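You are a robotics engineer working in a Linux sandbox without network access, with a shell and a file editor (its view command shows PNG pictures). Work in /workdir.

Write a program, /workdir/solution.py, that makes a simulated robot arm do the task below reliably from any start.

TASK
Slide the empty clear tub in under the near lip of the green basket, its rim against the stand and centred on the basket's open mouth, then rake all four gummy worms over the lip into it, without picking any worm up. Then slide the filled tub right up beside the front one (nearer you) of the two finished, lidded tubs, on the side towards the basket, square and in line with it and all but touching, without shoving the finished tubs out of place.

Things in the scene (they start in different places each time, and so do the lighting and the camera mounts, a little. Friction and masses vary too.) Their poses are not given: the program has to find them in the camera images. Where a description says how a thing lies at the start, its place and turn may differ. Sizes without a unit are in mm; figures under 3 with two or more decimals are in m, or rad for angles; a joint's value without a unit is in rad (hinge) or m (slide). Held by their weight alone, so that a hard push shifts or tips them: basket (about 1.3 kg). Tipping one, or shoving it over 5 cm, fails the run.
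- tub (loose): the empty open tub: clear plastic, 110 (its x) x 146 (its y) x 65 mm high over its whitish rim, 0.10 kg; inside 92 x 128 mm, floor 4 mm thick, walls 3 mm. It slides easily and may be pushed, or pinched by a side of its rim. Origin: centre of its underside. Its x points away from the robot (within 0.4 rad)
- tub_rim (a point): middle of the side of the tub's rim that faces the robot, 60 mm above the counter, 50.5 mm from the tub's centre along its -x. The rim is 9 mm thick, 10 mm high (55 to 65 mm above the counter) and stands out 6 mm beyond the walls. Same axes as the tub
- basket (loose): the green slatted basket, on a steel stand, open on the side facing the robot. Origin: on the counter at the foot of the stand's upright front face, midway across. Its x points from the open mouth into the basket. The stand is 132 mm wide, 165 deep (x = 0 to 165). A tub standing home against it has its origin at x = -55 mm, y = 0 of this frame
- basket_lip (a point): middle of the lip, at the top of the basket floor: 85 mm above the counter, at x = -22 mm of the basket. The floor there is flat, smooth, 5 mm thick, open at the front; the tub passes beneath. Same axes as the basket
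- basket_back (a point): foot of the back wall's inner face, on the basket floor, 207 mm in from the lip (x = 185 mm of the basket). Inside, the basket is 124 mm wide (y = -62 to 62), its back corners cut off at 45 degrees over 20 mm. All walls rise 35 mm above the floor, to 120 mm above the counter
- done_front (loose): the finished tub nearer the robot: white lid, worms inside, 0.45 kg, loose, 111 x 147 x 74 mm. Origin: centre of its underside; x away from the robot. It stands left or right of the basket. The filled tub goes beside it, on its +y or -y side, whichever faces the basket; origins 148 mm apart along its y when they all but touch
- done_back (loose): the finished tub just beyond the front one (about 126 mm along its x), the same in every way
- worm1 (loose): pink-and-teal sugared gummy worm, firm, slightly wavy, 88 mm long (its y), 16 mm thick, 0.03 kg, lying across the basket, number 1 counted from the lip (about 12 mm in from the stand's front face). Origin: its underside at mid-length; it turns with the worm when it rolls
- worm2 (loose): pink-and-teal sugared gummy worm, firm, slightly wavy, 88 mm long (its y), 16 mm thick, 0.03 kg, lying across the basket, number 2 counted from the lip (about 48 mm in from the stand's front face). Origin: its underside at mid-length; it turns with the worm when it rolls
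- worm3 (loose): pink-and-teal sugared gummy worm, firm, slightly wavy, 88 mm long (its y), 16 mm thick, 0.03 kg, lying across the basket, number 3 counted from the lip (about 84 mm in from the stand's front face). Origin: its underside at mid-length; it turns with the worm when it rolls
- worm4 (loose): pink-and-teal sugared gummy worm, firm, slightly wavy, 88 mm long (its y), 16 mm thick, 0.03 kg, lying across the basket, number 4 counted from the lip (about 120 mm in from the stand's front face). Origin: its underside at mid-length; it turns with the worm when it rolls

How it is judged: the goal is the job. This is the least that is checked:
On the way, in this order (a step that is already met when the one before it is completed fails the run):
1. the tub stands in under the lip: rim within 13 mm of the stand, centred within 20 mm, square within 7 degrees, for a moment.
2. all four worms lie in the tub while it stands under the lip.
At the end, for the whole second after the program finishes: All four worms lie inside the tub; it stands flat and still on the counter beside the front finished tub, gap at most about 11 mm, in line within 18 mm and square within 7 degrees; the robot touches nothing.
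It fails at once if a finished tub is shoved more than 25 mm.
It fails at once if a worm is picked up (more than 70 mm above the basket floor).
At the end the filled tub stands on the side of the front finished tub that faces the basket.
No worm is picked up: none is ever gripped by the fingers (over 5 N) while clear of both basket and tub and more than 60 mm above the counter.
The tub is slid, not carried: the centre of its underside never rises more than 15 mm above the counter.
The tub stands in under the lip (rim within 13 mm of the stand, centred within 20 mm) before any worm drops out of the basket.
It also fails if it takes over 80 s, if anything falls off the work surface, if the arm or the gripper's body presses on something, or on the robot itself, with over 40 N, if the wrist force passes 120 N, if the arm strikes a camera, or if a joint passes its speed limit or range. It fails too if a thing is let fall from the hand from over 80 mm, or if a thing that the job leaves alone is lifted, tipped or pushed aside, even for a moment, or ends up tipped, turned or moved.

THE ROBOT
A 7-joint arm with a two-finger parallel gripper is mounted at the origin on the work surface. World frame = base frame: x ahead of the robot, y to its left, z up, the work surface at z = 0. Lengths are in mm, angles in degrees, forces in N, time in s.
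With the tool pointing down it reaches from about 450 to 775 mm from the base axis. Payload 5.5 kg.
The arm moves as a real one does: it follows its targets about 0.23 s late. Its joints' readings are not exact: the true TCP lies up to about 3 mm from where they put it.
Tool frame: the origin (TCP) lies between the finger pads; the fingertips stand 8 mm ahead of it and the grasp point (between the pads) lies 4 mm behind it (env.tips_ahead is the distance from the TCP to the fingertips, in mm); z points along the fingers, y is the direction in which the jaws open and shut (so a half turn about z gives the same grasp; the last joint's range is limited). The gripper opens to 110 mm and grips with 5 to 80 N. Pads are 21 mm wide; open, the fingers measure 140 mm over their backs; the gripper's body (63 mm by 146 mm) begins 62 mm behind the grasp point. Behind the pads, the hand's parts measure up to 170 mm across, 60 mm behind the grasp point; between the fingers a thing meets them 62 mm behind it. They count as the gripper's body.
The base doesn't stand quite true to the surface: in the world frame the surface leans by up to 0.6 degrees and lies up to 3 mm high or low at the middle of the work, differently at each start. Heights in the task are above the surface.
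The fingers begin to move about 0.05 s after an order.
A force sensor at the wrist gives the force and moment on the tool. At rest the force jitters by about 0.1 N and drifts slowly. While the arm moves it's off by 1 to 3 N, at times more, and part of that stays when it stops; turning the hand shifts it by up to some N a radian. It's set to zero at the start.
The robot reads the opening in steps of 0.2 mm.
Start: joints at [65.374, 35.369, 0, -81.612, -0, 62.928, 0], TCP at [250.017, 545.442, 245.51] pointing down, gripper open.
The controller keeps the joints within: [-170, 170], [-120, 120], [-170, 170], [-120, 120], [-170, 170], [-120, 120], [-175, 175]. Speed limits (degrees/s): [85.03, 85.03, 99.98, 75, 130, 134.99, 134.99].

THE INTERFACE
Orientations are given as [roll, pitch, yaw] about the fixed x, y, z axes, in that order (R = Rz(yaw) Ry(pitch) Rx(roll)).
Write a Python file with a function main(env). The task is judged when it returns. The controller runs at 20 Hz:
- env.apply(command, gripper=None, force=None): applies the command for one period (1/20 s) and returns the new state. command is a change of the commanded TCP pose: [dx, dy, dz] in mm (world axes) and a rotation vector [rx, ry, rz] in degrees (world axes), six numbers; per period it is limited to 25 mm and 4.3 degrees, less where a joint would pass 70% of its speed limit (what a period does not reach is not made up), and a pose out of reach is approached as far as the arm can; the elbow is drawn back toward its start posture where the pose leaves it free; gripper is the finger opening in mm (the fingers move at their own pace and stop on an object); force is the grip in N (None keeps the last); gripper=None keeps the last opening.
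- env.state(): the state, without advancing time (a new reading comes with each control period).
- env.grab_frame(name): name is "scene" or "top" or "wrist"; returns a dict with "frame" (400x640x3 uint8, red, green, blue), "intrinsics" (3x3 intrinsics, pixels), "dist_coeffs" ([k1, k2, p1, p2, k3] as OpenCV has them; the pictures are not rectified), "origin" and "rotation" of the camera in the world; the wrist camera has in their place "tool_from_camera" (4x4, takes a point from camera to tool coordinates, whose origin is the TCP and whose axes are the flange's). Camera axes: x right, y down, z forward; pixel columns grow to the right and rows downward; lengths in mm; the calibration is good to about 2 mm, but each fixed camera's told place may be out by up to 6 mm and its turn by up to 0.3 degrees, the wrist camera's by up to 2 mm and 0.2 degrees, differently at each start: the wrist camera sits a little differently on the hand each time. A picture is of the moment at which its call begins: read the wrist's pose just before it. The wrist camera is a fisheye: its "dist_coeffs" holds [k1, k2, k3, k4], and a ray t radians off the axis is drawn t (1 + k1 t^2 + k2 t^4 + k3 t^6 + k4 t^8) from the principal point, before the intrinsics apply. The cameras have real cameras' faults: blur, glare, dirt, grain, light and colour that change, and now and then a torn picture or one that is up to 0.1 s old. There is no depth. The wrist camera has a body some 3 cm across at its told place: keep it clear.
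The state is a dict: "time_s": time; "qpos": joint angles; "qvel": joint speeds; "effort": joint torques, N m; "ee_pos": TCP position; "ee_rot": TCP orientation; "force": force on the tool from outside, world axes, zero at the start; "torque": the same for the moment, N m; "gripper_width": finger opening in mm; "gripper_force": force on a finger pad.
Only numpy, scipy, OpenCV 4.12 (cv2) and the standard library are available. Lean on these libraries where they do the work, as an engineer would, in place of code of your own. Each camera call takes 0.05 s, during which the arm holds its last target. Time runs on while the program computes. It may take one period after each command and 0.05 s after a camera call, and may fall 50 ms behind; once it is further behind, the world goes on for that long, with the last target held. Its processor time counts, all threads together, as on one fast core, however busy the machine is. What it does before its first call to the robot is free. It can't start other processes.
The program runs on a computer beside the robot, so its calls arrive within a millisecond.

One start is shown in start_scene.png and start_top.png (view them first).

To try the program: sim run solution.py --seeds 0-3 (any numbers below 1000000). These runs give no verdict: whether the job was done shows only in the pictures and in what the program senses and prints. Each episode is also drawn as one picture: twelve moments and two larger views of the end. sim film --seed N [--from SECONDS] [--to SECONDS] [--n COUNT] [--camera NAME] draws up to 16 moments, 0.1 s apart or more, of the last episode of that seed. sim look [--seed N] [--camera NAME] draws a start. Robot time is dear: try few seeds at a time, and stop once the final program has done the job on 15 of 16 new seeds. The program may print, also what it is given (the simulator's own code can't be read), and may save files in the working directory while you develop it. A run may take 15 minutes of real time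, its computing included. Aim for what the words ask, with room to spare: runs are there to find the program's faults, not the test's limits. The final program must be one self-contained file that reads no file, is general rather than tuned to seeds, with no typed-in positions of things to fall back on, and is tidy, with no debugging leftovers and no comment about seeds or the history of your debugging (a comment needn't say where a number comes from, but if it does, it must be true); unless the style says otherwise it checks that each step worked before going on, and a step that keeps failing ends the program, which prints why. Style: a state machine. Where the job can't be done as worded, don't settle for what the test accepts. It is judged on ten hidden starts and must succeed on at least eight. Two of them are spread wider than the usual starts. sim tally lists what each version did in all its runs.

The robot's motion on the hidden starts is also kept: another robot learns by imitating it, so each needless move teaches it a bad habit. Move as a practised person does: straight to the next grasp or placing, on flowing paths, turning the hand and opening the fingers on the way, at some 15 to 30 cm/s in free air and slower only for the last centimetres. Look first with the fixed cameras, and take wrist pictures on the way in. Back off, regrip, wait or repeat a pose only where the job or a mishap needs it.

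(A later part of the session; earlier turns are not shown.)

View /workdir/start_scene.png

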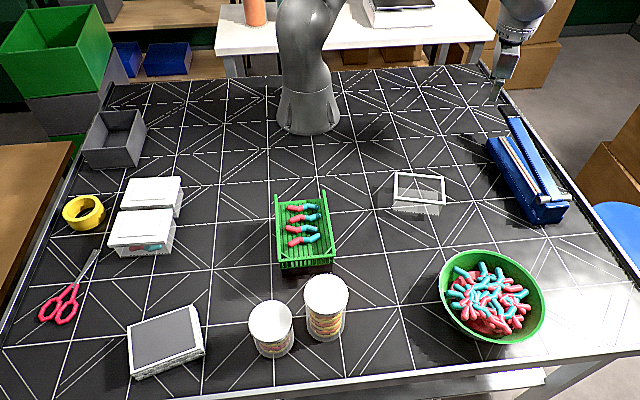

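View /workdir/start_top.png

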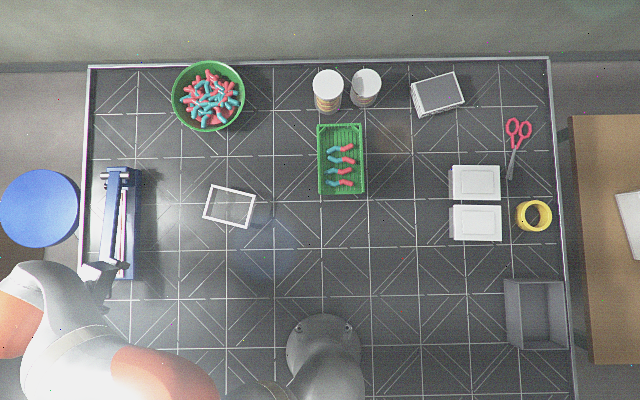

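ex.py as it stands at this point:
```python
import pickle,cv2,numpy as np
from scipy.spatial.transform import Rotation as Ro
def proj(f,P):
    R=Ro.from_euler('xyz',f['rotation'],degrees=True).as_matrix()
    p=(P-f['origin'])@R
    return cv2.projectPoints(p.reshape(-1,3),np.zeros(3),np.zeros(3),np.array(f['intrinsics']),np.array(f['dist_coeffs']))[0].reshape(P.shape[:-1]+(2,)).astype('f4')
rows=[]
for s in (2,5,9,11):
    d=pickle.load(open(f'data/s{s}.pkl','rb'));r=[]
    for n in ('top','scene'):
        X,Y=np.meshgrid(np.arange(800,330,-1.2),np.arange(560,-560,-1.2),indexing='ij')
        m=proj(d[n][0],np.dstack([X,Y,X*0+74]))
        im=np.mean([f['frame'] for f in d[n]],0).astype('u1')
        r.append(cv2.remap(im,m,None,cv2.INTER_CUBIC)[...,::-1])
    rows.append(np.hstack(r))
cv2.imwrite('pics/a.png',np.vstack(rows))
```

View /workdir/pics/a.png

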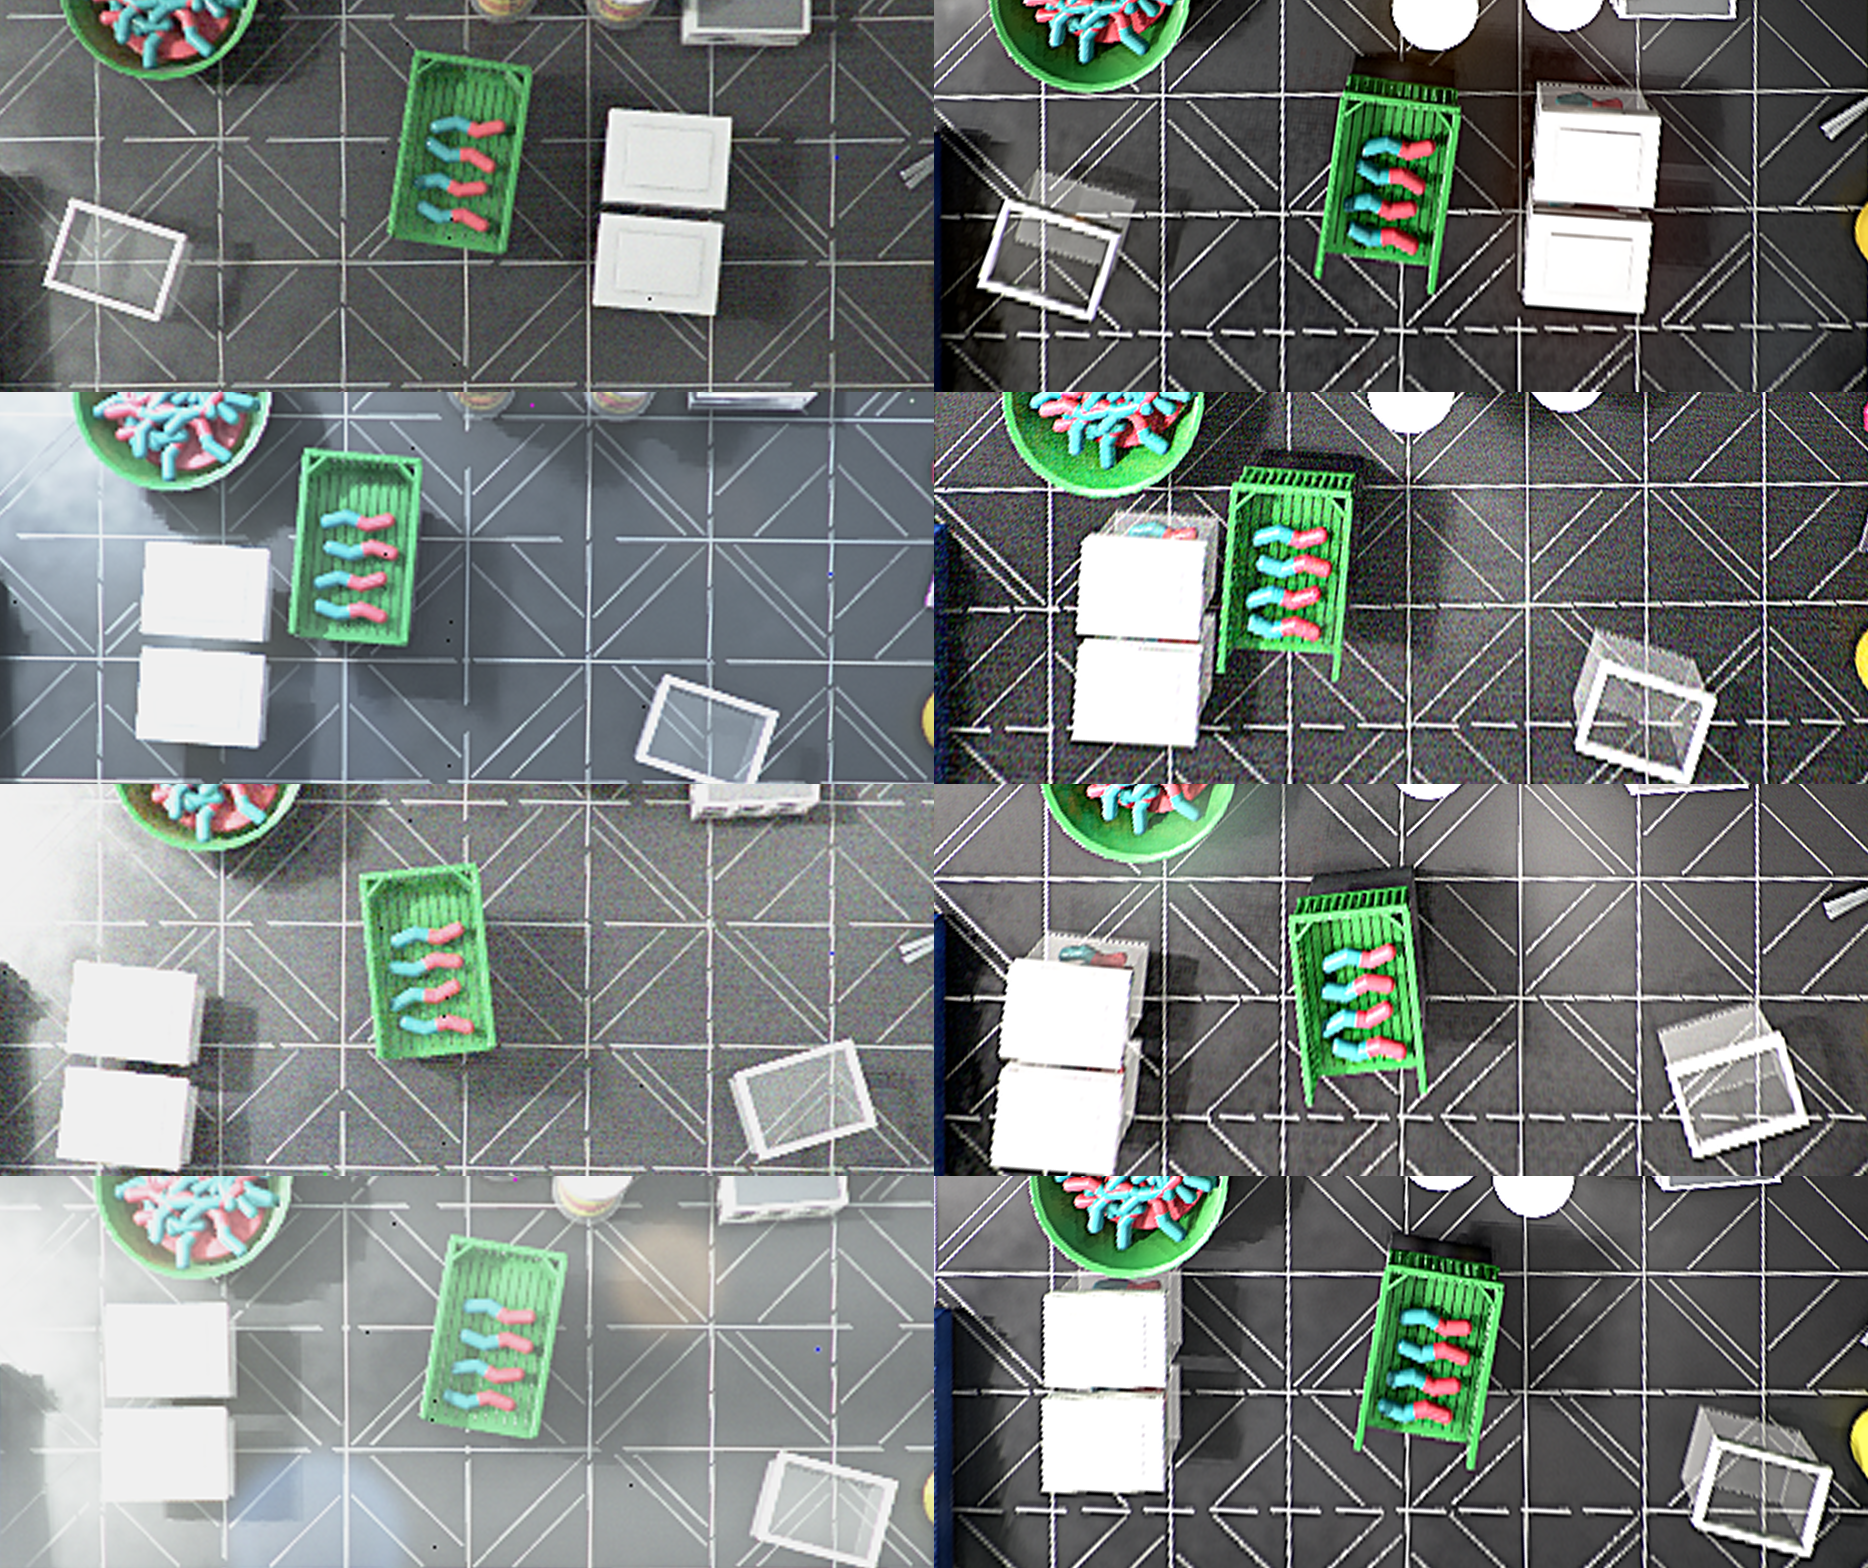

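```bash
cd /workdir; cat > vis.py <<'E'
import cv2
import numpy as np
from scipy.ndimage import gaussian_filter1d
from scipy.spatial.transform import Rotation

cv2.setNumThreads(1)


def turn(yaw):
    c, s = np.cos(yaw), np.sin(yaw)
    return np.array([[c, -s, 0], [s, c, 0], [0, 0, 1]])


def place(pose, points):
    """World coordinates of points given in the frame of a pose (x, y, z, yaw)."""
    return np.asarray(points, float) @ turn(pose[3]).T + pose[:3]


def compose(pose, local):
    return np.append(place(pose, local[:3]), pose[3] + local[3])


def relative(pose, other):
    """The pose `other` as seen from the frame of `pose`."""
    return np.append((other[:3] - pose[:3]) @ turn(pose[3]), other[3] - pose[3])


class View:
    def __init__(self, shot, state=None):
        self.image = shot["frame"]
        self.K = np.array(shot["intrinsics"], float)
        self.D = np.array(shot["dist_coeffs"], float)
        self.fisheye = "tool_from_camera" in shot
        if self.fisheye:
            mount = np.array(shot["tool_from_camera"])
            tool = Rotation.from_euler("xyz", state["ee_rot"], degrees=True).as_matrix()
            self.R, self.origin = tool @ mount[:3, :3], tool @ mount[:3, 3] + state["ee_pos"]
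        else:
            self.R = Rotation.from_euler("xyz", shot["rotation"], degrees=True).as_matrix()
            self.origin = np.array(shot["origin"], float)

    def project(self, points):
        rays = ((points - self.origin) @ self.R).reshape(-1, 1, 3)
        lens = cv2.fisheye if self.fisheye else cv2
        pixels = lens.projectPoints(rays, np.zeros(3), np.zeros(3), self.K, self.D)[0]
        return pixels.reshape(points.shape[:-1] + (2,))

    def plan(self, corner, step, size):
        """Picture of the level plane through the pose `corner`; columns run along its x."""
        axes = turn(corner[3]) * step
        plane = self.R.T @ np.column_stack([axes[:, 0], axes[:, 1], corner[:3] - self.origin])
        lens = cv2.fisheye if self.fisheye else cv2
        maps = lens.initUndistortRectifyMap(self.K, self.D, np.linalg.inv(plane), np.eye(3), size, cv2.CV_32FC1)
        return cv2.remap(self.image, *maps, cv2.INTER_LINEAR).astype(np.float32)


def whiteness(rgb):
    return rgb.mean(axis=-1)


def greenness(rgb):
    return rgb[..., 1] - (rgb[..., 0] + rgb[..., 2]) / 2


class Outline:
    def __init__(self, colour, edges, spacing=5.0):
        self.colour = colour
        points, inward, index = [], [], []
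        for i, (a, b) in enumerate(np.array(edges, float)):
            length = np.linalg.norm(b - a)
            along = (b - a) / length
            for s in np.linspace(5, length - 5, int(length / spacing)):
                points.append(a + s * along)
                inward.append([-along[1], along[0], 0])
                index.append(i)
        self.points, self.inward, self.edge = np.array(points), np.array(inward), np.array(index)
        self.height = np.median(self.points[:, 2])


def rectangle(hx, hy, z):
    c = [(hx, -hy, z), (hx, hy, z), (-hx, hy, z), (-hx, -hy, z)]
    return list(zip(c, c[1:] + c[:1]))


RIM = Outline(whiteness, rectangle(55, 73, 65) + [(b, a) for a, b in rectangle(46, 64, 65)])
LID = Outline(whiteness, rectangle(55.5, 73.5, 74))
LIDS = Outline(whiteness, np.concatenate([rectangle(55.5, 73.5, 74), np.add(rectangle(55.5, 73.5, 74), (126, 0, 0))]))
W, B = 68, 191
BASKET = Outline(greenness, [((-22, -W, 120), (B, -W, 120)), ((B, -W, 120), (B, W, 120)), ((B, W, 120), (-22, W, 120)), ((-22, 58, 85), (-22, -58, 85))])


def search(views, outline, x_range, max_yaw):
    step = 4.0
    half = int(np.linalg.norm(outline.points[:, :2], axis=1).max() / step) + 2
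    corner = np.array([x_range[0] - half * step, -560 - half * step, outline.height, 0])
    size = (int(np.ptp(x_range) / step) + 2 * half, int(1120 / step) + 2 * half)
    fields = []
    for view in views:
        plan = cv2.GaussianBlur(outline.colour(view.plan(corner, step, size)), (0, 0), 0.7)
        slope = np.dstack([cv2.Sobel(plan, -1, 1, 0), cv2.Sobel(plan, -1, 0, 1)]) / 8
        fields.append(slope / (np.linalg.norm(slope, axis=2, keepdims=True) + 6))
    level = outline.points[:, 2] == outline.height
    best = (-1, None)
    for yaw in np.arange(-max_yaw, max_yaw + 0.01, 0.05):
        cells = np.rint(outline.points[level] @ turn(yaw).T / step).astype(int) + half
        template = np.zeros((2 * half + 1, 2 * half + 1, 2), np.float32)
        np.add.at(template, (cells[:, 1], cells[:, 0]), (outline.inward[level] @ turn(yaw).T)[:, :2] / level.sum())
        maps = [cv2.matchTemplate(f, template, cv2.TM_CCORR) for f in fields]
        joint = np.mean([cv2.dilate(m, np.ones((5, 5))) for m in maps], axis=0)
        _, score, _, (u, v) = cv2.minMaxLoc(joint)
        if score > best[0]:
            near = np.zeros(joint.shape, np.uint8)
            cv2.rectangle(near, (u - 2, v - 2), (u + 2, v + 2), 1, -1)
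            peaks = [cv2.minMaxLoc(m, near)[3] for m in maps]
            best = score, [np.array([*(corner[:2] + (np.array(p) + half) * step), 0, yaw]) for p in peaks]
    return best


def fit(view, outline, guess, reaches=(6, 4), slack=(10, 10, 0.01, 0.1), dbg=None):
    pose = guess.copy()
    prior = np.diag(1 / np.square(slack))
    for reach in reaches:
        points = place(pose, outline.points)
        inward = outline.inward @ turn(pose[3]).T
        start, end = view.project(np.array([points - inward * (reach + 3), points + inward * (reach + 3)]))
        offsets = np.arange(-reach - 3, reach + 3.1, 0.5)
        scan = np.linspace(start, end, len(offsets), axis=1).astype(np.float32)
        profile = outline.colour(cv2.remap(view.image, scan, None, cv2.INTER_LINEAR).astype(np.float32))
        slope = gaussian_filter1d(profile, 2, axis=1, order=1) * 2
        slope[:, abs(offsets) > reach] = 0
        found, strength = offsets[slope.argmax(axis=1)], slope.max(axis=1)
        seen = ((scan > 1) & (scan < (638, 398))).all(axis=(1, 2))
        trust = seen * (abs(found) < reach) * strength ** 2 / (strength ** 2 + 1.5 ** 2)
        rays = points - view.origin
        arm = points - pose[:3]
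        J = np.column_stack([inward[:, :2], -(inward * rays).sum(axis=1) / rays[:, 2], np.cross(arm, inward)[:, 2]])
        change = np.zeros(4)
        for scale in np.geomspace(reach, 1.0, 6):
            weight = trust / (1 + ((found - J @ change) / scale) ** 2) ** 2
            H = J.T * weight @ J / 4 + prior
            change = np.linalg.solve(H, J.T * weight @ found / 4 + prior @ (guess - pose))
        pose += change
    if dbg is not None:
        dbg.update(res=found - J @ change, weight=weight, trust=trust, pts=points + inward * found[:, None])
    return pose, (trust * (abs(found - J @ change) < 2)).mean(), np.sqrt(np.diag(np.linalg.inv(H)))
E
cat > t1.py <<'E'
from vis import *
import pickle,time,sys
np.set_printoptions(precision=1,suppress=True,linewidth=200)
for s in range(int(sys.argv[1]),int(sys.argv[2])):
    d=pickle.load(open(f'data/s{s}.pkl','rb'))
    vs=[View(d[n][0]) for n in('top','scene')]
    t=time.process_time();out=[];P=[]
    for o,xr,my in((RIM,(300,700),.6),(LIDS,(300,660),.25),(BASKET,(400,720),.4)):
        sc,ps=search(vs,o,xr,my)
        r=[fit(v,o,p) for v,p in zip(vs,ps)]
        k=np.array([1,1,57.3]);a,b=[x[0][[0,1,3]]*k for x in r]
        out.append(f'{sc:.2f} {a} {b-a} q{r[0][1]:.2f} {r[1][1]:.2f}');P.append(r[0][0])
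    side=np.sign(relative(P[1],P[2])[1]);g=compose(P[1],np.array([0,side*149,0,0]))
    c=(place(P[2],[[0,-side*66,0]])-g[:3])@turn(g[3])
    h=place(g,[0,side*68.5,0])
    print(s,' | '.join(out),'ovl x %.0f y %.0f r %.0f'%(55-c[0,0],73-side*c[0,1],np.hypot(*h[:2])),'%.2f'%(time.process_time()-t))
E
python3 t1.py 0 16
```

```text
0 0.75 [432.2 479.5   9. ] [-19.5   4.6   0.3] q0.89 0.57 | 0.89 [ 358.  -358.7   -6.3] [-10.8  -2.6   0.1] q0.94 0.74 | 0.73 [543.5  51.4 -10.7] [-14.2  -1.9   0.5] q0.74 0.60 ovl x -79 y -140 r 408 0.46
1 0.84 [391.3 426.4  -3.9] [ 16.8 -10.7   0.6] q0.89 0.70 | 0.86 [ 441.9 -292.     0.4] [14.  -7.  -0.2] q0.81 0.77 | 0.77 [523.3  71.4   8.8] [ 9.3 -9.8  0.3] q0.75 0.84 ovl x -39 y -75 r 447 0.40
2 0.87 [489.2 426.7 -17.8] [-8.8  2.1  0.3] q0.99 0.84 | 0.90 [ 483.8 -229.    -4.9] [0.8 5.6 0.1] q0.95 0.83 | 0.81 [527.1  20.8  -8.6] [-5.6  2.8  0.3] q0.73 0.97 ovl x 37 y 35 r 503 0.40
3 0.84 [495.4 448.4 -13.6] [3.  0.1 0.5] q1.00 0.81 | 0.88 [ 439.5 -464.8    1. ] [ 8.6  6.  -0.4] q0.86 0.72 | 0.81 [534.3 -25.8   1.7] [ 1.2  1.8 -0. ] q0.58 0.95 ovl x -48 y -149 r 501 0.41
4 0.84 [359.6 368.8 -13.4] [-11.4   3.1  -2.1] q0.98 0.48 | 0.85 [ 394.2 -452.6   -0.5] [-0.  -2.7 -0.3] q0.79 0.53 | 0.80 [486.2 -67.8  -9.1] [-0.7 -2.4  1. ] q0.85 0.61 ovl x -24 y -98 r 460 0.40
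5 0.82 [ 388.2 -288.9  -18.6] [ 9.7 -9.7  0.7] q0.76 0.46 | 0.80 [435.3 321.6  -3.2] [-0.3 -3.5  0.6] q0.83 0.63 | 0.76 [522.8 135.7  -5.2] [21.8 -6.   1.3] q0.77 0.54 ovl x -45 y 107 r 436 0.42
6 0.85 [ 406.1 -289.5   -6.6] [2.9 2.2 0.6] q0.81 0.85 | 0.80 [336.3 385.1   5.7] [3.9 2.5 0.4] q0.83 0.60 | 0.77 [534.1 -35.2  -2.7] [2.4 1.  0.5] q0.72 0.76 ovl x -110 y -150 r 396 0.41
7 0.83 [492.8 415.1  13. ] [-4.1  7.2 -0.4] q0.87 0.84 | 0.89 [ 458.3 -378.4   -2.9] [0.4 4.  0.4] q0.88 0.88 | 0.80 [539.7  44.4  -5.6] [16.5  1.6  0.3] q0.79 0.63 ovl x -2 y -138 r 496 0.41
8 0.86 [ 434.9 -366.5   -5. ] [ 8.5  2.5 -1.1] q0.97 0.78 | 0.87 [390.4 345.1  -3. ] [13.3 -3.4  0.4] q0.95 0.79 | 0.81 [529.4  43.8   5.9] [ 8.7  0.8 -0.2] q0.82 0.97 ovl x -89 y -6 r 400 0.41
9 0.78 [ 422.7 -411.3   16.2] [0.1 5.2 0.5] q0.68 0.66 | 0.75 [400.  414.7  -5.4] [ 3.4 -1.6  0.6] q0.77 0.52 | 0.81 [497.3  35.7   5.3] [13.8  3.5  0.7] q0.68 0.71 ovl x -65 y -81 r 428 0.40
10 0.84 [438.8 368.6  13.3] [-0.3  5.8  0.2] q0.90 0.79 | 0.89 [ 419.7 -341.    -2.4] [7.  3.8 0.8] q0.74 0.85 | 0.79 [549.6  30.1  -7.4] [ 3.   5.1 -0. ] q0.85 0.83 ovl x -53 y -88 r 446 0.40
11 0.77 [ 399.2 -436.8  -14.5] [ 5.4 -2.5 -0.4] q0.68 0.76 | 0.73 [466.2 357.5   1.4] [10.8 -0.1 -2. ] q0.56 0.73 | 0.75 [516.5 -18.  -10. ] [ 5.9 -2.6  0.3] q0.81 0.97 ovl x 1 y -90 r 492 0.41
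12 0.81 [436.5 357.4 -15.5] [14.5 -9.1  0.2] q0.95 0.52 | 0.85 [ 424.1 -401.9    0.4] [ 8.3 -2.7 -0.2] q0.81 0.59 | 0.77 [519.  140.1  -6.7] [ 6.2 -4.2  0. ] q0.86 0.93 ovl x -35 y -254 r 461 0.40
13 0.85 [530.5 400.6 -20. ] [-5.9 -4.4 -0.5] q0.98 0.66 | 0.87 [ 459.9 -215.     4.9] [-1.9 -1.4  0. ] q0.97 0.83 | 0.81 [562.2  34.8  -5.2] [13.9 -6.1  1.2] q0.74 0.59 ovl x -57 y 47 r 441 0.41
14 0.87 [ 390.7 -413.     8.9] [ 2.5 -0.  -0.2] q0.90 0.65 | 0.85 [456.6 373.3  -6.1] [ 4.7 -2.5  0.1] q0.98 0.87 | 0.77 [543.   72.    7.5] [ 1.9 -1.7 -0.1] q0.84 0.89 ovl x -47 y -4 r 461 0.39
15 0.85 [ 434.2 -258.5   -6.2] [ 6.9 -0.3  0. ] q0.97 0.72 | 0.85 [345.7 431.6   3.7] [ 6.1 -3.2 -0.4] q0.85 0.68 | 0.79 [478.7 -27.3  -9.4] [ 5.4 -2.1 -0.2] q0.92 0.97 ovl x -63 y -180 r 419 0.39
```

```bash
cd /workdir; cat > logwrap.py <<'E'

import pickle as _pk
class _Log:
    def __init__(s,env): s.e=env; s.log=[]; s.frames=[]; s.tips_ahead=env.tips_ahead
    def state(s): return s.e.state()
    def apply(s,c,gripper=None,force=None):
        st=s.e.apply(c,gripper,force); s.log.append((np.array(c),st)); return st
    def grab_frame(s,n):
        st=s.e.state(); f=s.e.grab_frame(n); s.frames.append((n,st,f)); return f
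_main=main
def main(env):
    L=_Log(env)
    try: _main(L)
    finally:
        k=int(abs([f for n,_,f in L.frames if n=='top'][0]['origin'][0])*1000)%100000
        _pk.dump((L.log,L.frames),open(f'data/run_{k}.pkl','wb')); print('key',k)
E
cat > go.sh <<'E'
#!/bin/bash
# usage: go.sh file seeds
cat $1 logwrap.py > dev.py
sim run dev.py --seeds $2 | tee last.txt
awk '/^seed/{s=$2; sub(":","",s)} $1=="key"{print "mv data/run_"$2".pkl data/r"s".pkl"}' last.txt | sh
E
chmod +x go.sh
cat vis.py - > exp1.py <<'E'
def main(env):
    vs=[View(env.grab_frame(n)) for n in('top','scene')]
    P=[]
    for o,xr,my in((RIM,(300,700),.6),(BASKET,(400,720),.4),(LIDS,(300,660),.25)):
        sc,ps=search(vs,o,xr,my)
        P.append(np.mean([fit(v,o,p)[0] for v,p in zip(vs,ps)],0))
    st=env.state(); cur=np.append(st['ee_pos'],np.radians(st['ee_rot'][2]+180))
    def go(g,w):
        nonlocal cur
        n=int(np.linalg.norm((g-cur)*[1,1,1,250])/8)+8; a=cur.copy()
        for i in range(1,n+1):
            p=a+(g-a)*(1-np.cos(np.pi*i/n))/2
            env.apply([*(p-cur)[:3],0,0,np.degrees(p[3]-cur[3])],w); cur=p
        for i in range(12): st=env.apply([0]*6)
        print(cur,st['ee_pos'],st['gripper_width'],env.tips_ahead,st['force'])
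        for n in('wrist','scene','top'): env.grab_frame(n)
    go(compose(P[0],[0,-68,170,0]),45)
    go(compose(P[1],[60,0,280,0]),45)
    go(compose(P[1],[150,0,160,0]),10)
    go(compose(P[1],[-55,68,160,0]),10)
    go(compose(P[2],[30,50,220,0]),30)
E
./go.sh exp1.py 1
cat > fr.py <<'E'
import pickle,sys,cv2,numpy as np
log,fr=pickle.load(open(f'data/r{sys.argv[1]}.pkl','rb'))
ims=[]
for n,st,f in fr:
    if n in sys.argv[2]:
        im=f['frame'][...,::-1].copy();cv2.putText(im,'%.2f'%st['time_s'],(5,20),0,.7,(0,0,255),2);ims.append(im)
if len(sys.argv)>3: ims=eval('ims['+sys.argv[3]+']')
while len(ims)%3: ims.append(ims[0]*0)
cv2.imwrite('pics/a.png',np.vstack([np.hstack(ims[i:i+3]) for i in range(0,len(ims),3)]))
E
python3 fr.py 1 wrist,scene,top 2:
```

View /workdir/pics/a.png

```text
seed 1: ran (16.76 s, 0.41 s of it while the program computed)
  peaks (forces smoothed over 0.04 s; joint_speed as a share of its limit): {'wrist_N': 0.9, 'joint_speed': 0.49}
  printed:
    [ 3.95208029e+02  3.53145085e+02  1.69999992e+02 -6.30359038e-02] [395.21965132 353.1642015  169.99028411] 45.024 8.0 [-0.96938713  0.35950475 -0.20538483]
    [5.87370097e+02 7.58048481e+01 2.80000031e+02 1.55391190e-01] [587.36496837  75.87014778 279.97736213] 45.024 8.0 [-0.73795039  0.01298169  0.10475867]
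    [6.76285693e+02 8.97338410e+01 1.60000031e+02 1.55391190e-01] [676.26417827  89.76451053 160.0870548 ] 10.08 8.0 [-0.82732711 -0.11892669  0.06879646]
    [4.63231597e+02 1.25187363e+02 1.60000031e+02 1.55391190e-01] [463.34663235 125.18458329 160.00961152] 10.08 8.0 [-0.65936347 -0.09937917 -0.11655709]
    [ 4.78566382e+02 -2.45381595e+02  2.20000006e+02  5.48114804e-03] [ 478.57093081 -245.32666684  220.00520012] 30.016000000000002 8.0 [-0.88796866  0.05078873 -0.09994277]
    key 82910
seed 1 drawn, picture: /workdir/pics/film_17_1.png
1 run
```

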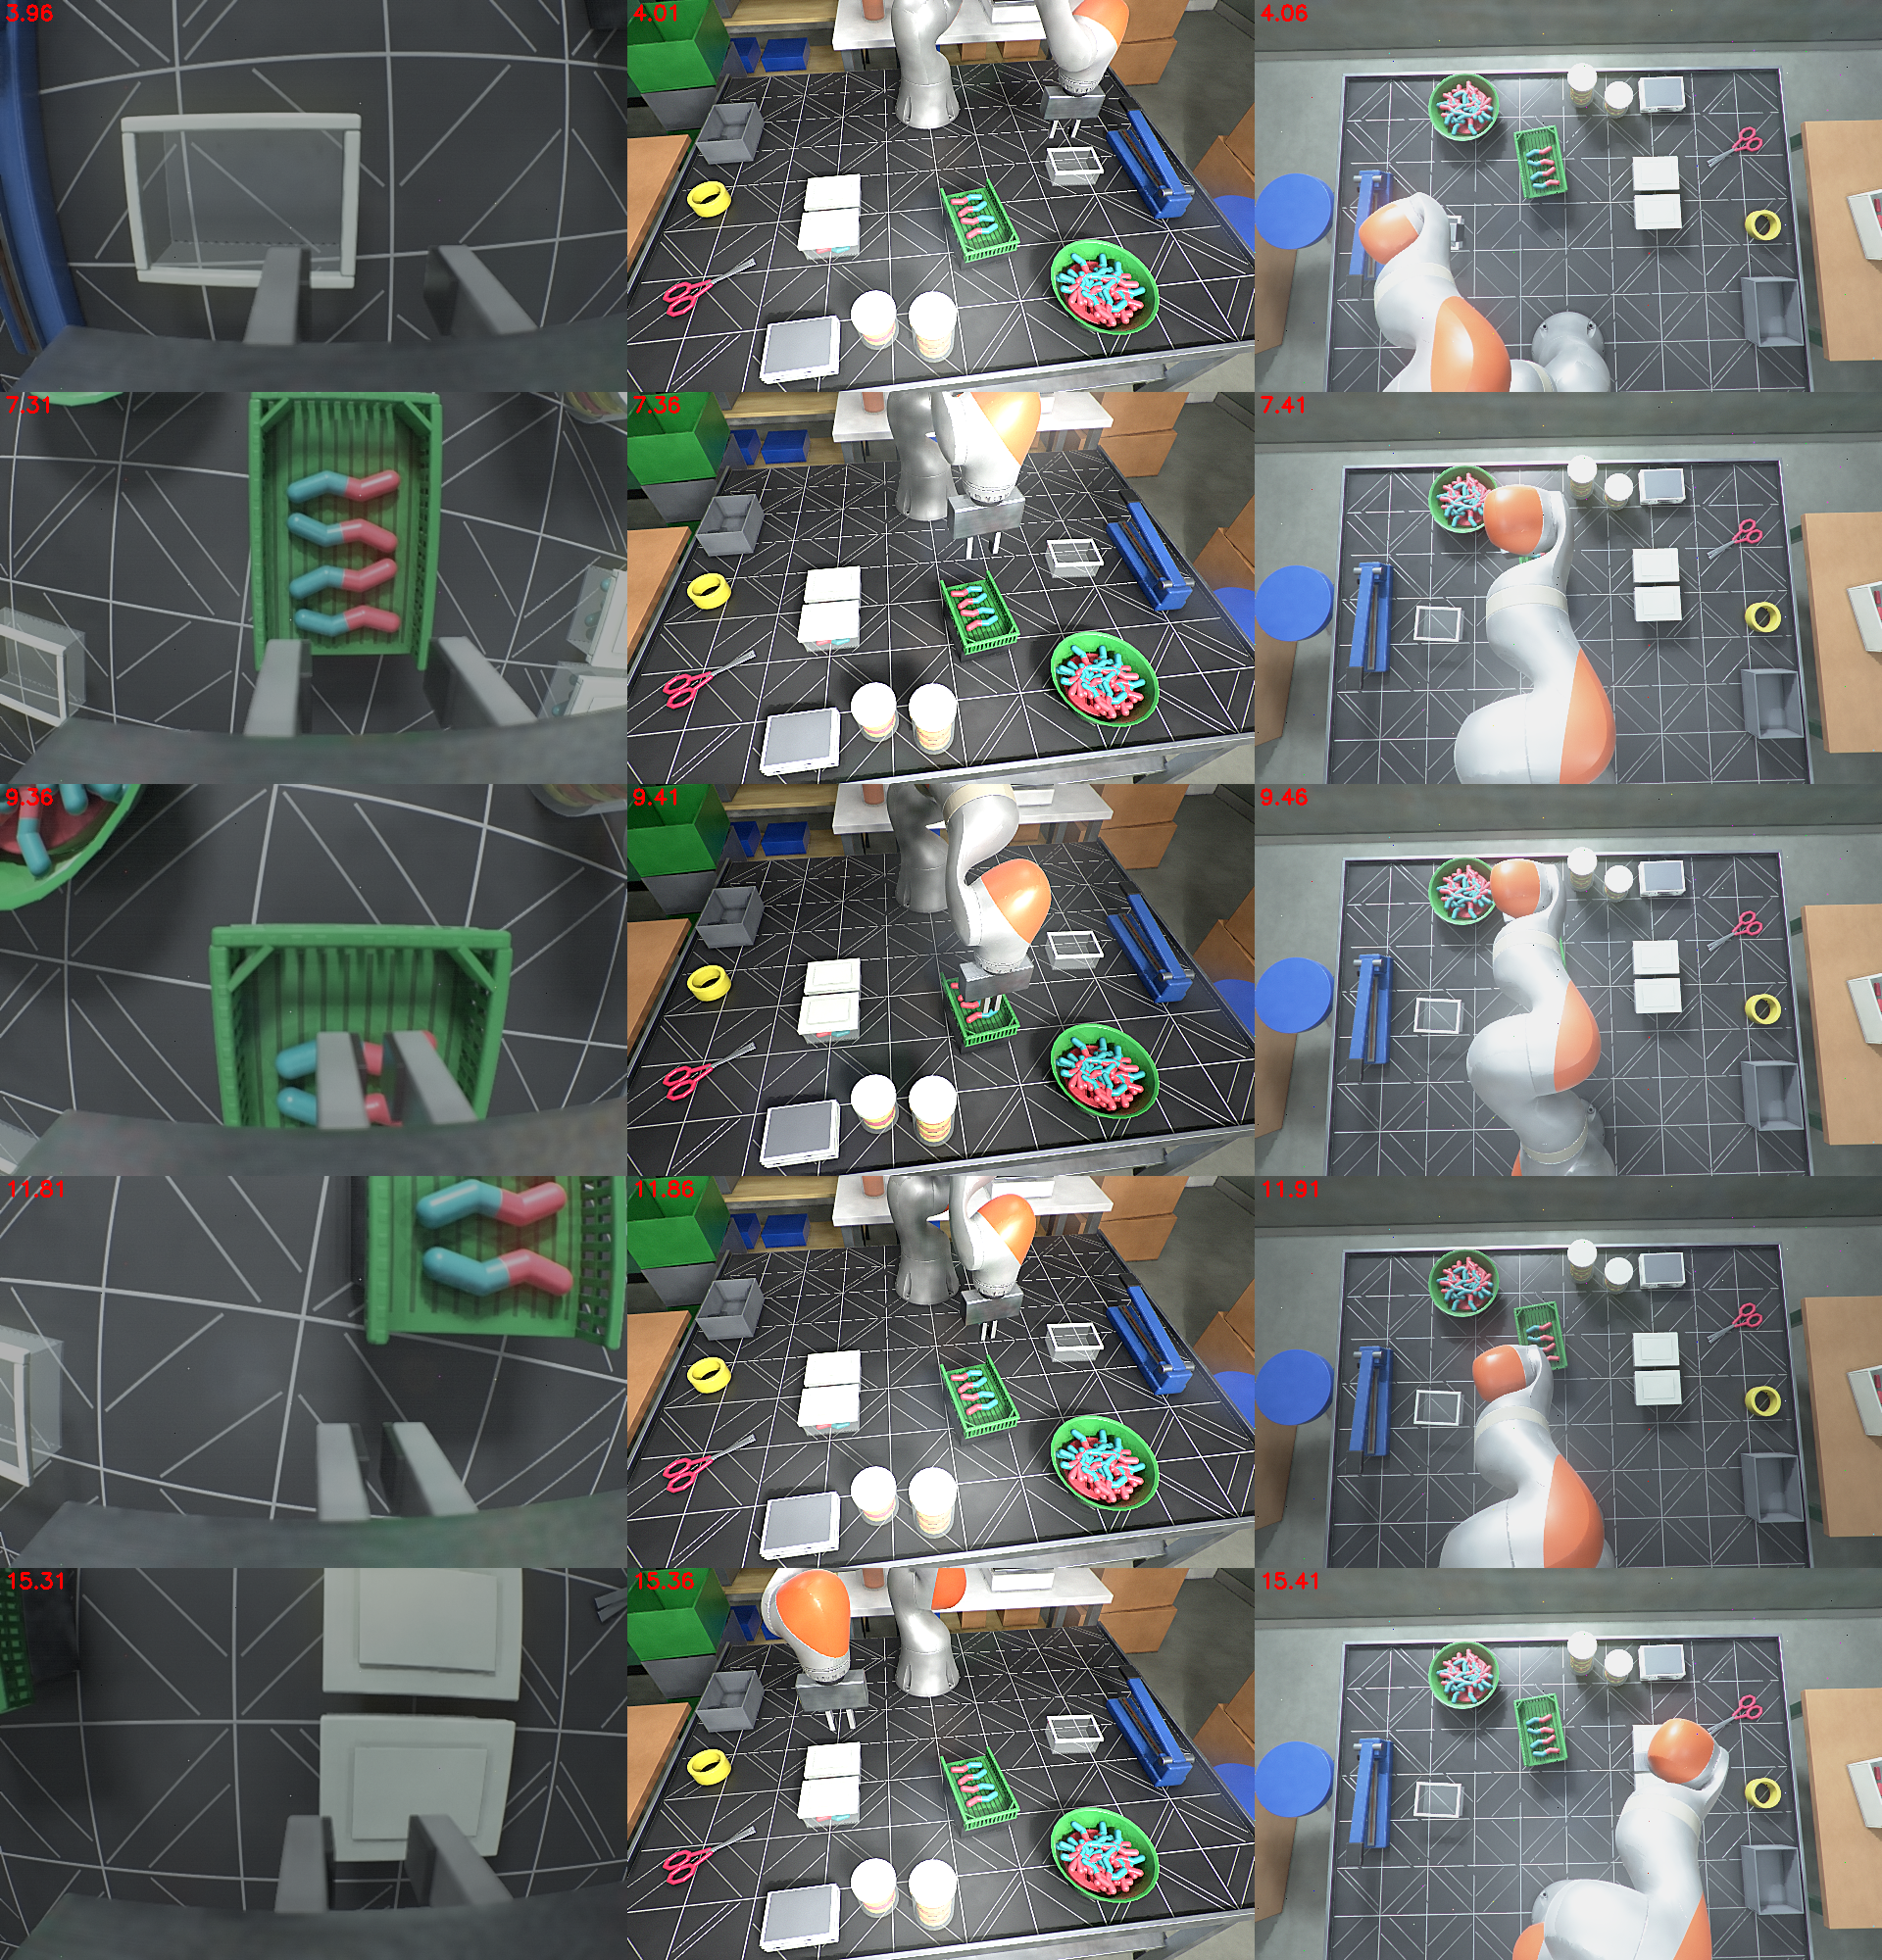

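```bash
cd /workdir; cat > t2.py <<'E'
from vis import *
import pickle,time
np.set_printoptions(precision=2,suppress=True,linewidth=200)
log,fr=pickle.load(open('data/r1.pkl','rb'))
V=[View(f,st) for n,st,f in fr]
P=[]
k=[1,1,1,57.3]
def rep(v,o,g,**kw):
    d={};t=time.time();p,q,sd=fit(v,o,g,dbg=d,**kw);t=time.time()-t
    print(p*k,'q%.2f'%q,sd*k,np.array([np.median(d['res'][(o.edge==i)&(d['trust']>.5)]) for i in range(o.edge.max()+1)]),'%.3f'%t);return p
for o,xr,my in((RIM,(300,700),.6),(BASKET,(400,720),.4),(LIDS,(300,660),.25)):
    sc,ps=search(V[:2],o,xr,my)
    P.append(np.mean([rep(v,o if o is not LIDS else LID,p) for v,p in zip(V,ps)],0))
ims=[]
for i,o,j in((2,RIM,0),(5,BASKET,1),(8,BASKET,1),(11,BASKET,1),(14,LID,2)):
    p=rep(V[i],o,P[j],reaches=(12,5,3),slack=(10,10,4,.1))
    im=V[i].plan(compose(p,np.array([-70+(o is BASKET)*30,-90,o.height,0])),.4,(620,450)).astype('u1')[...,::-1].copy()
    for q in o.points: cv2.circle(im,(int((q[0]+70-(o is BASKET)*30)/.4),int((q[1]+90)/.4)),1,(0,0,255),-1)
    ims.append(im)
ims.append(im*0)
cv2.imwrite('pics/a.png',np.vstack([np.hstack(ims[:3]),np.hstack(ims[3:])]))
c=np.cumsum([l[0][:3] for l in log],0)+[250.0,545.43,245.5];e=np.array([l[1]['ee_pos'] for l in log])
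for i in list(range(0,70,3)):print(i,c[i],e[i],log[i][1]['force'],log[i][1]['gripper_width'],log[i][1]['qpos'])
F=np.array([l[1]['force'] for l in log]);print(F[70::6].T)
E
python3 -W ignore t2.py
```

View /workdir/pics/a.png

```text
[391.27 426.38   0.    -3.9 ] q0.89 [0.28 0.37 0.01 0.36] [-0.8  -0.91 -0.38 -0.63 -0.92 -1.56 -0.83 -1.05] 0.003
[407.72 415.64  -0.    -3.32] q0.69 [0.43 0.3  0.01 0.46] [ 0.55  0.05   nan  0.16   nan -0.36 -0.51 -0.19] 0.002
[523.32  71.39   0.     8.78] q0.75 [0.45 0.69 0.01 0.38] [-1.42  0.26 -1.16 -0.06] 0.002
[532.86  61.65   0.     9.02] q0.81 [0.49 0.54 0.01 0.29] [-0.66 -2.25 -0.6   0.  ] 0.001
[ 442.   -291.67    0.      0.61] q0.81 [0.34 0.58 0.01 0.4 ] [-0.48 -3.55 -0.03 -0.44] 0.002
[ 455.46 -299.05    0.      0.5 ] q0.92 [0.41 0.39 0.01 0.46] [-0.39  0.37 -0.6   0.33] 0.001
[396.34 421.86   1.51  -4.13] q0.84 [0.27 0.27 0.67 0.29] [-0.04 -0.04 -0.48  0.01  0.03  0.04 -2.51 -0.  ] 0.003
[529.27  66.26   4.11   8.73] q0.74 [0.65 0.44 0.96 0.23] [-0.08   nan -0.05 -0.02] 0.003
[531.13  66.98   1.83   8.64] q0.49 [0.45 1.17 0.8  0.47] [-0.02  0.01 -0.05   nan] 0.002
[526.85  65.86   0.05   8.77] q0.27 [0.73 0.85 3.99 0.72] [  nan   nan  0.   -0.03] 0.003
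[ 448.74 -300.64   -0.64    0.04] q0.80 [0.47 0.59 1.24 0.43] [-0.38  0.43 -1.09  0.1 ] 0.002
0 [250.11 545.28 245.44] [250.04 545.44 245.52] [-0.02  0.12  0.12] 110.432 [ 65.37  35.37  -0.   -81.61  -0.    62.93   0.  ]
3 [251.76 543.1  244.59] [250.18 545.25 245.43] [-0.15  0.19 -0.26] 64.96000000000001 [ 65.36  35.36  -0.02 -81.64   0.02  62.9    0.05]
6 [255.34 538.36 242.72] [251.34 543.69 244.82] [-0.46  0.37 -0.19] 45.92 [ 65.29  35.28  -0.15 -81.87   0.1   62.76   0.38]
9 [260.75 531.19 239.91] [254.11 539.99 243.33] [-0.55  0.1   0.45] 45.024 [ 65.11  35.11  -0.47 -82.39   0.31  62.4    1.17]
12 [267.86 521.79 236.22] [258.7  534.01 240.97] [-0.88 -0.02 -0.74] 45.024 [ 64.81  34.85  -0.98 -83.22   0.63  61.84   2.46]
15 [276.45 510.41 231.75] [265.02 525.77 237.75] [-0.65  0.64  1.04] 45.024 [ 64.38  34.51  -1.66 -84.33   1.07  61.08   4.22]
18 [286.31 497.36 226.62] [272.88 515.4  233.66] [ 0.25  1.15 -0.6 ] 45.024 [ 63.81  34.13  -2.5  -85.66   1.6   60.15   6.39]
21 [297.15 483.   220.98] [282.1  503.26 228.84] [-1.03  1.85 -0.87] 45.024 [ 63.12  33.75  -3.45 -87.13   2.22  59.1    8.92]
24 [308.69 467.72 214.98] [292.41 489.67 223.47] [-1.14 -0.04 -0.02] 45.024 [ 62.31  33.39  -4.49 -88.68   2.89  57.96  11.72]
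27 [320.61 451.94 208.79] [303.6  474.94 217.7 ] [0.13 0.62 0.83] 45.024 [ 61.38  33.09  -5.58 -90.23   3.61  56.77  14.7 ]
30 [332.59 436.08 202.56] [315.28 459.54 211.64] [-1.29  0.27  0.13] 45.024 [ 60.35  32.87  -6.68 -91.72   4.36  55.58  17.78]
33 [344.29 420.59 196.48] [327.14 443.84 205.45] [ 0.32  1.22 -0.59] 45.024 [ 59.23  32.75  -7.75 -93.1    5.11  54.42  20.87]
36 [355.4  405.88 190.7 ] [338.88 428.3  199.39] [-0.59  0.13  0.44] 45.024 [ 58.05  32.72  -8.75 -94.32   5.84  53.33  23.9 ]
39 [365.62 392.35 185.39] [350.16 413.31 193.49] [-0.79  0.79  0.45] 45.024 [ 56.82  32.79  -9.63 -95.37   6.53  52.32  26.79]
42 [374.66 380.38 180.69] [360.66 399.33 188.02] [-0.36 -0.02  1.23] 45.024 [ 55.59  32.92 -10.38 -96.24   7.14  51.42  29.49]
45 [382.28 370.28 176.72] [370.22 386.67 183.1 ] [-0.94 -0.28  0.71] 45.024 [ 54.39  33.1  -10.97 -96.92   7.66  50.64  31.93]
48 [388.28 362.34 173.61] [378.39 375.78 178.84] [-1.79 -0.54 -0.05] 45.024 [ 53.26  33.3  -11.36 -97.43   8.05  50.    34.08]
51 [392.49 356.78 171.42] [385.06 366.82 175.31] [-0.46 -0.7  -0.31] 45.024 [ 52.23  33.48 -11.56 -97.81   8.28  49.48  35.88]
54 [394.79 353.73 170.22] [390.04 360.15 172.72] [-0.33  0.17 -0.47] 45.024 [ 51.34  33.62 -11.55 -98.06   8.34  49.1   37.32]
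57 [395.23 353.15 169.99] [393.18 355.93 171.07] [-0.46 -0.35  0.1 ] 45.024 [ 50.62  33.7  -11.33 -98.2    8.23  48.85  38.35]
60 [395.23 353.15 169.99] [394.59 353.98 170.31] [-0.86  0.02 -0.3 ] 45.024 [ 50.06  33.71 -10.91 -98.27   7.95  48.72  38.99]
63 [395.23 353.15 169.99] [395.05 353.4  170.08] [-0.79  0.21 -0.31] 45.024 [ 49.61  33.69 -10.41 -98.29   7.59  48.65  39.42]
66 [395.23 353.15 169.99] [395.19 353.26 170.05] [-0.87  0.37 -0.23] 45.024 [ 49.21  33.65  -9.9  -98.29   7.21  48.61  39.75]
69 [395.4  352.9  170.09] [395.25 353.14 170.  ] [-0.95  0.26 -0.12] 45.024 [ 48.56  33.59  -9.04 -98.3    6.57  48.56  40.26]
[[-0.91 -1.22 -1.23 -0.98 -1.67 -1.52 -1.04 -0.49 -0.75 -0.85 -0.76 -1.41 -0.7  -1.3  -0.75 -0.45 -0.74 -0.71 -0.1   0.17  0.38 -1.79 -1.75 -0.72 -0.6  -0.53 -0.84 -1.48 -1.15 -0.48  0.25 -1.13
  -1.23 -1.05 -0.77 -0.93]
 [ 0.29  0.74  0.55  0.53 -0.22 -0.24 -0.18 -0.34 -0.33 -0.17 -0.11 -0.4   0.49 -0.24  0.5  -0.51 -0.12 -0.03 -0.14 -0.5  -1.19  0.81 -0.08  0.08 -0.18  0.27  0.76  0.06  0.72  0.39 -0.26  0.82
  -1.09  0.26 -0.23 -0.03]
 [-0.21  0.04  0.21 -0.12 -1.24 -1.52  0.55 -0.39 -0.4  -0.12 -0.06  0.67  1.19  0.17 -0.65 -0.29  0.14  0.15 -0.15  0.99 -0.5  -0.34  0.39 -0.51 -0.02 -0.22  0.27  1.22  0.06 -0.09  0.11  0.48
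   1.26 -0.33  0.49  0.07]]
```

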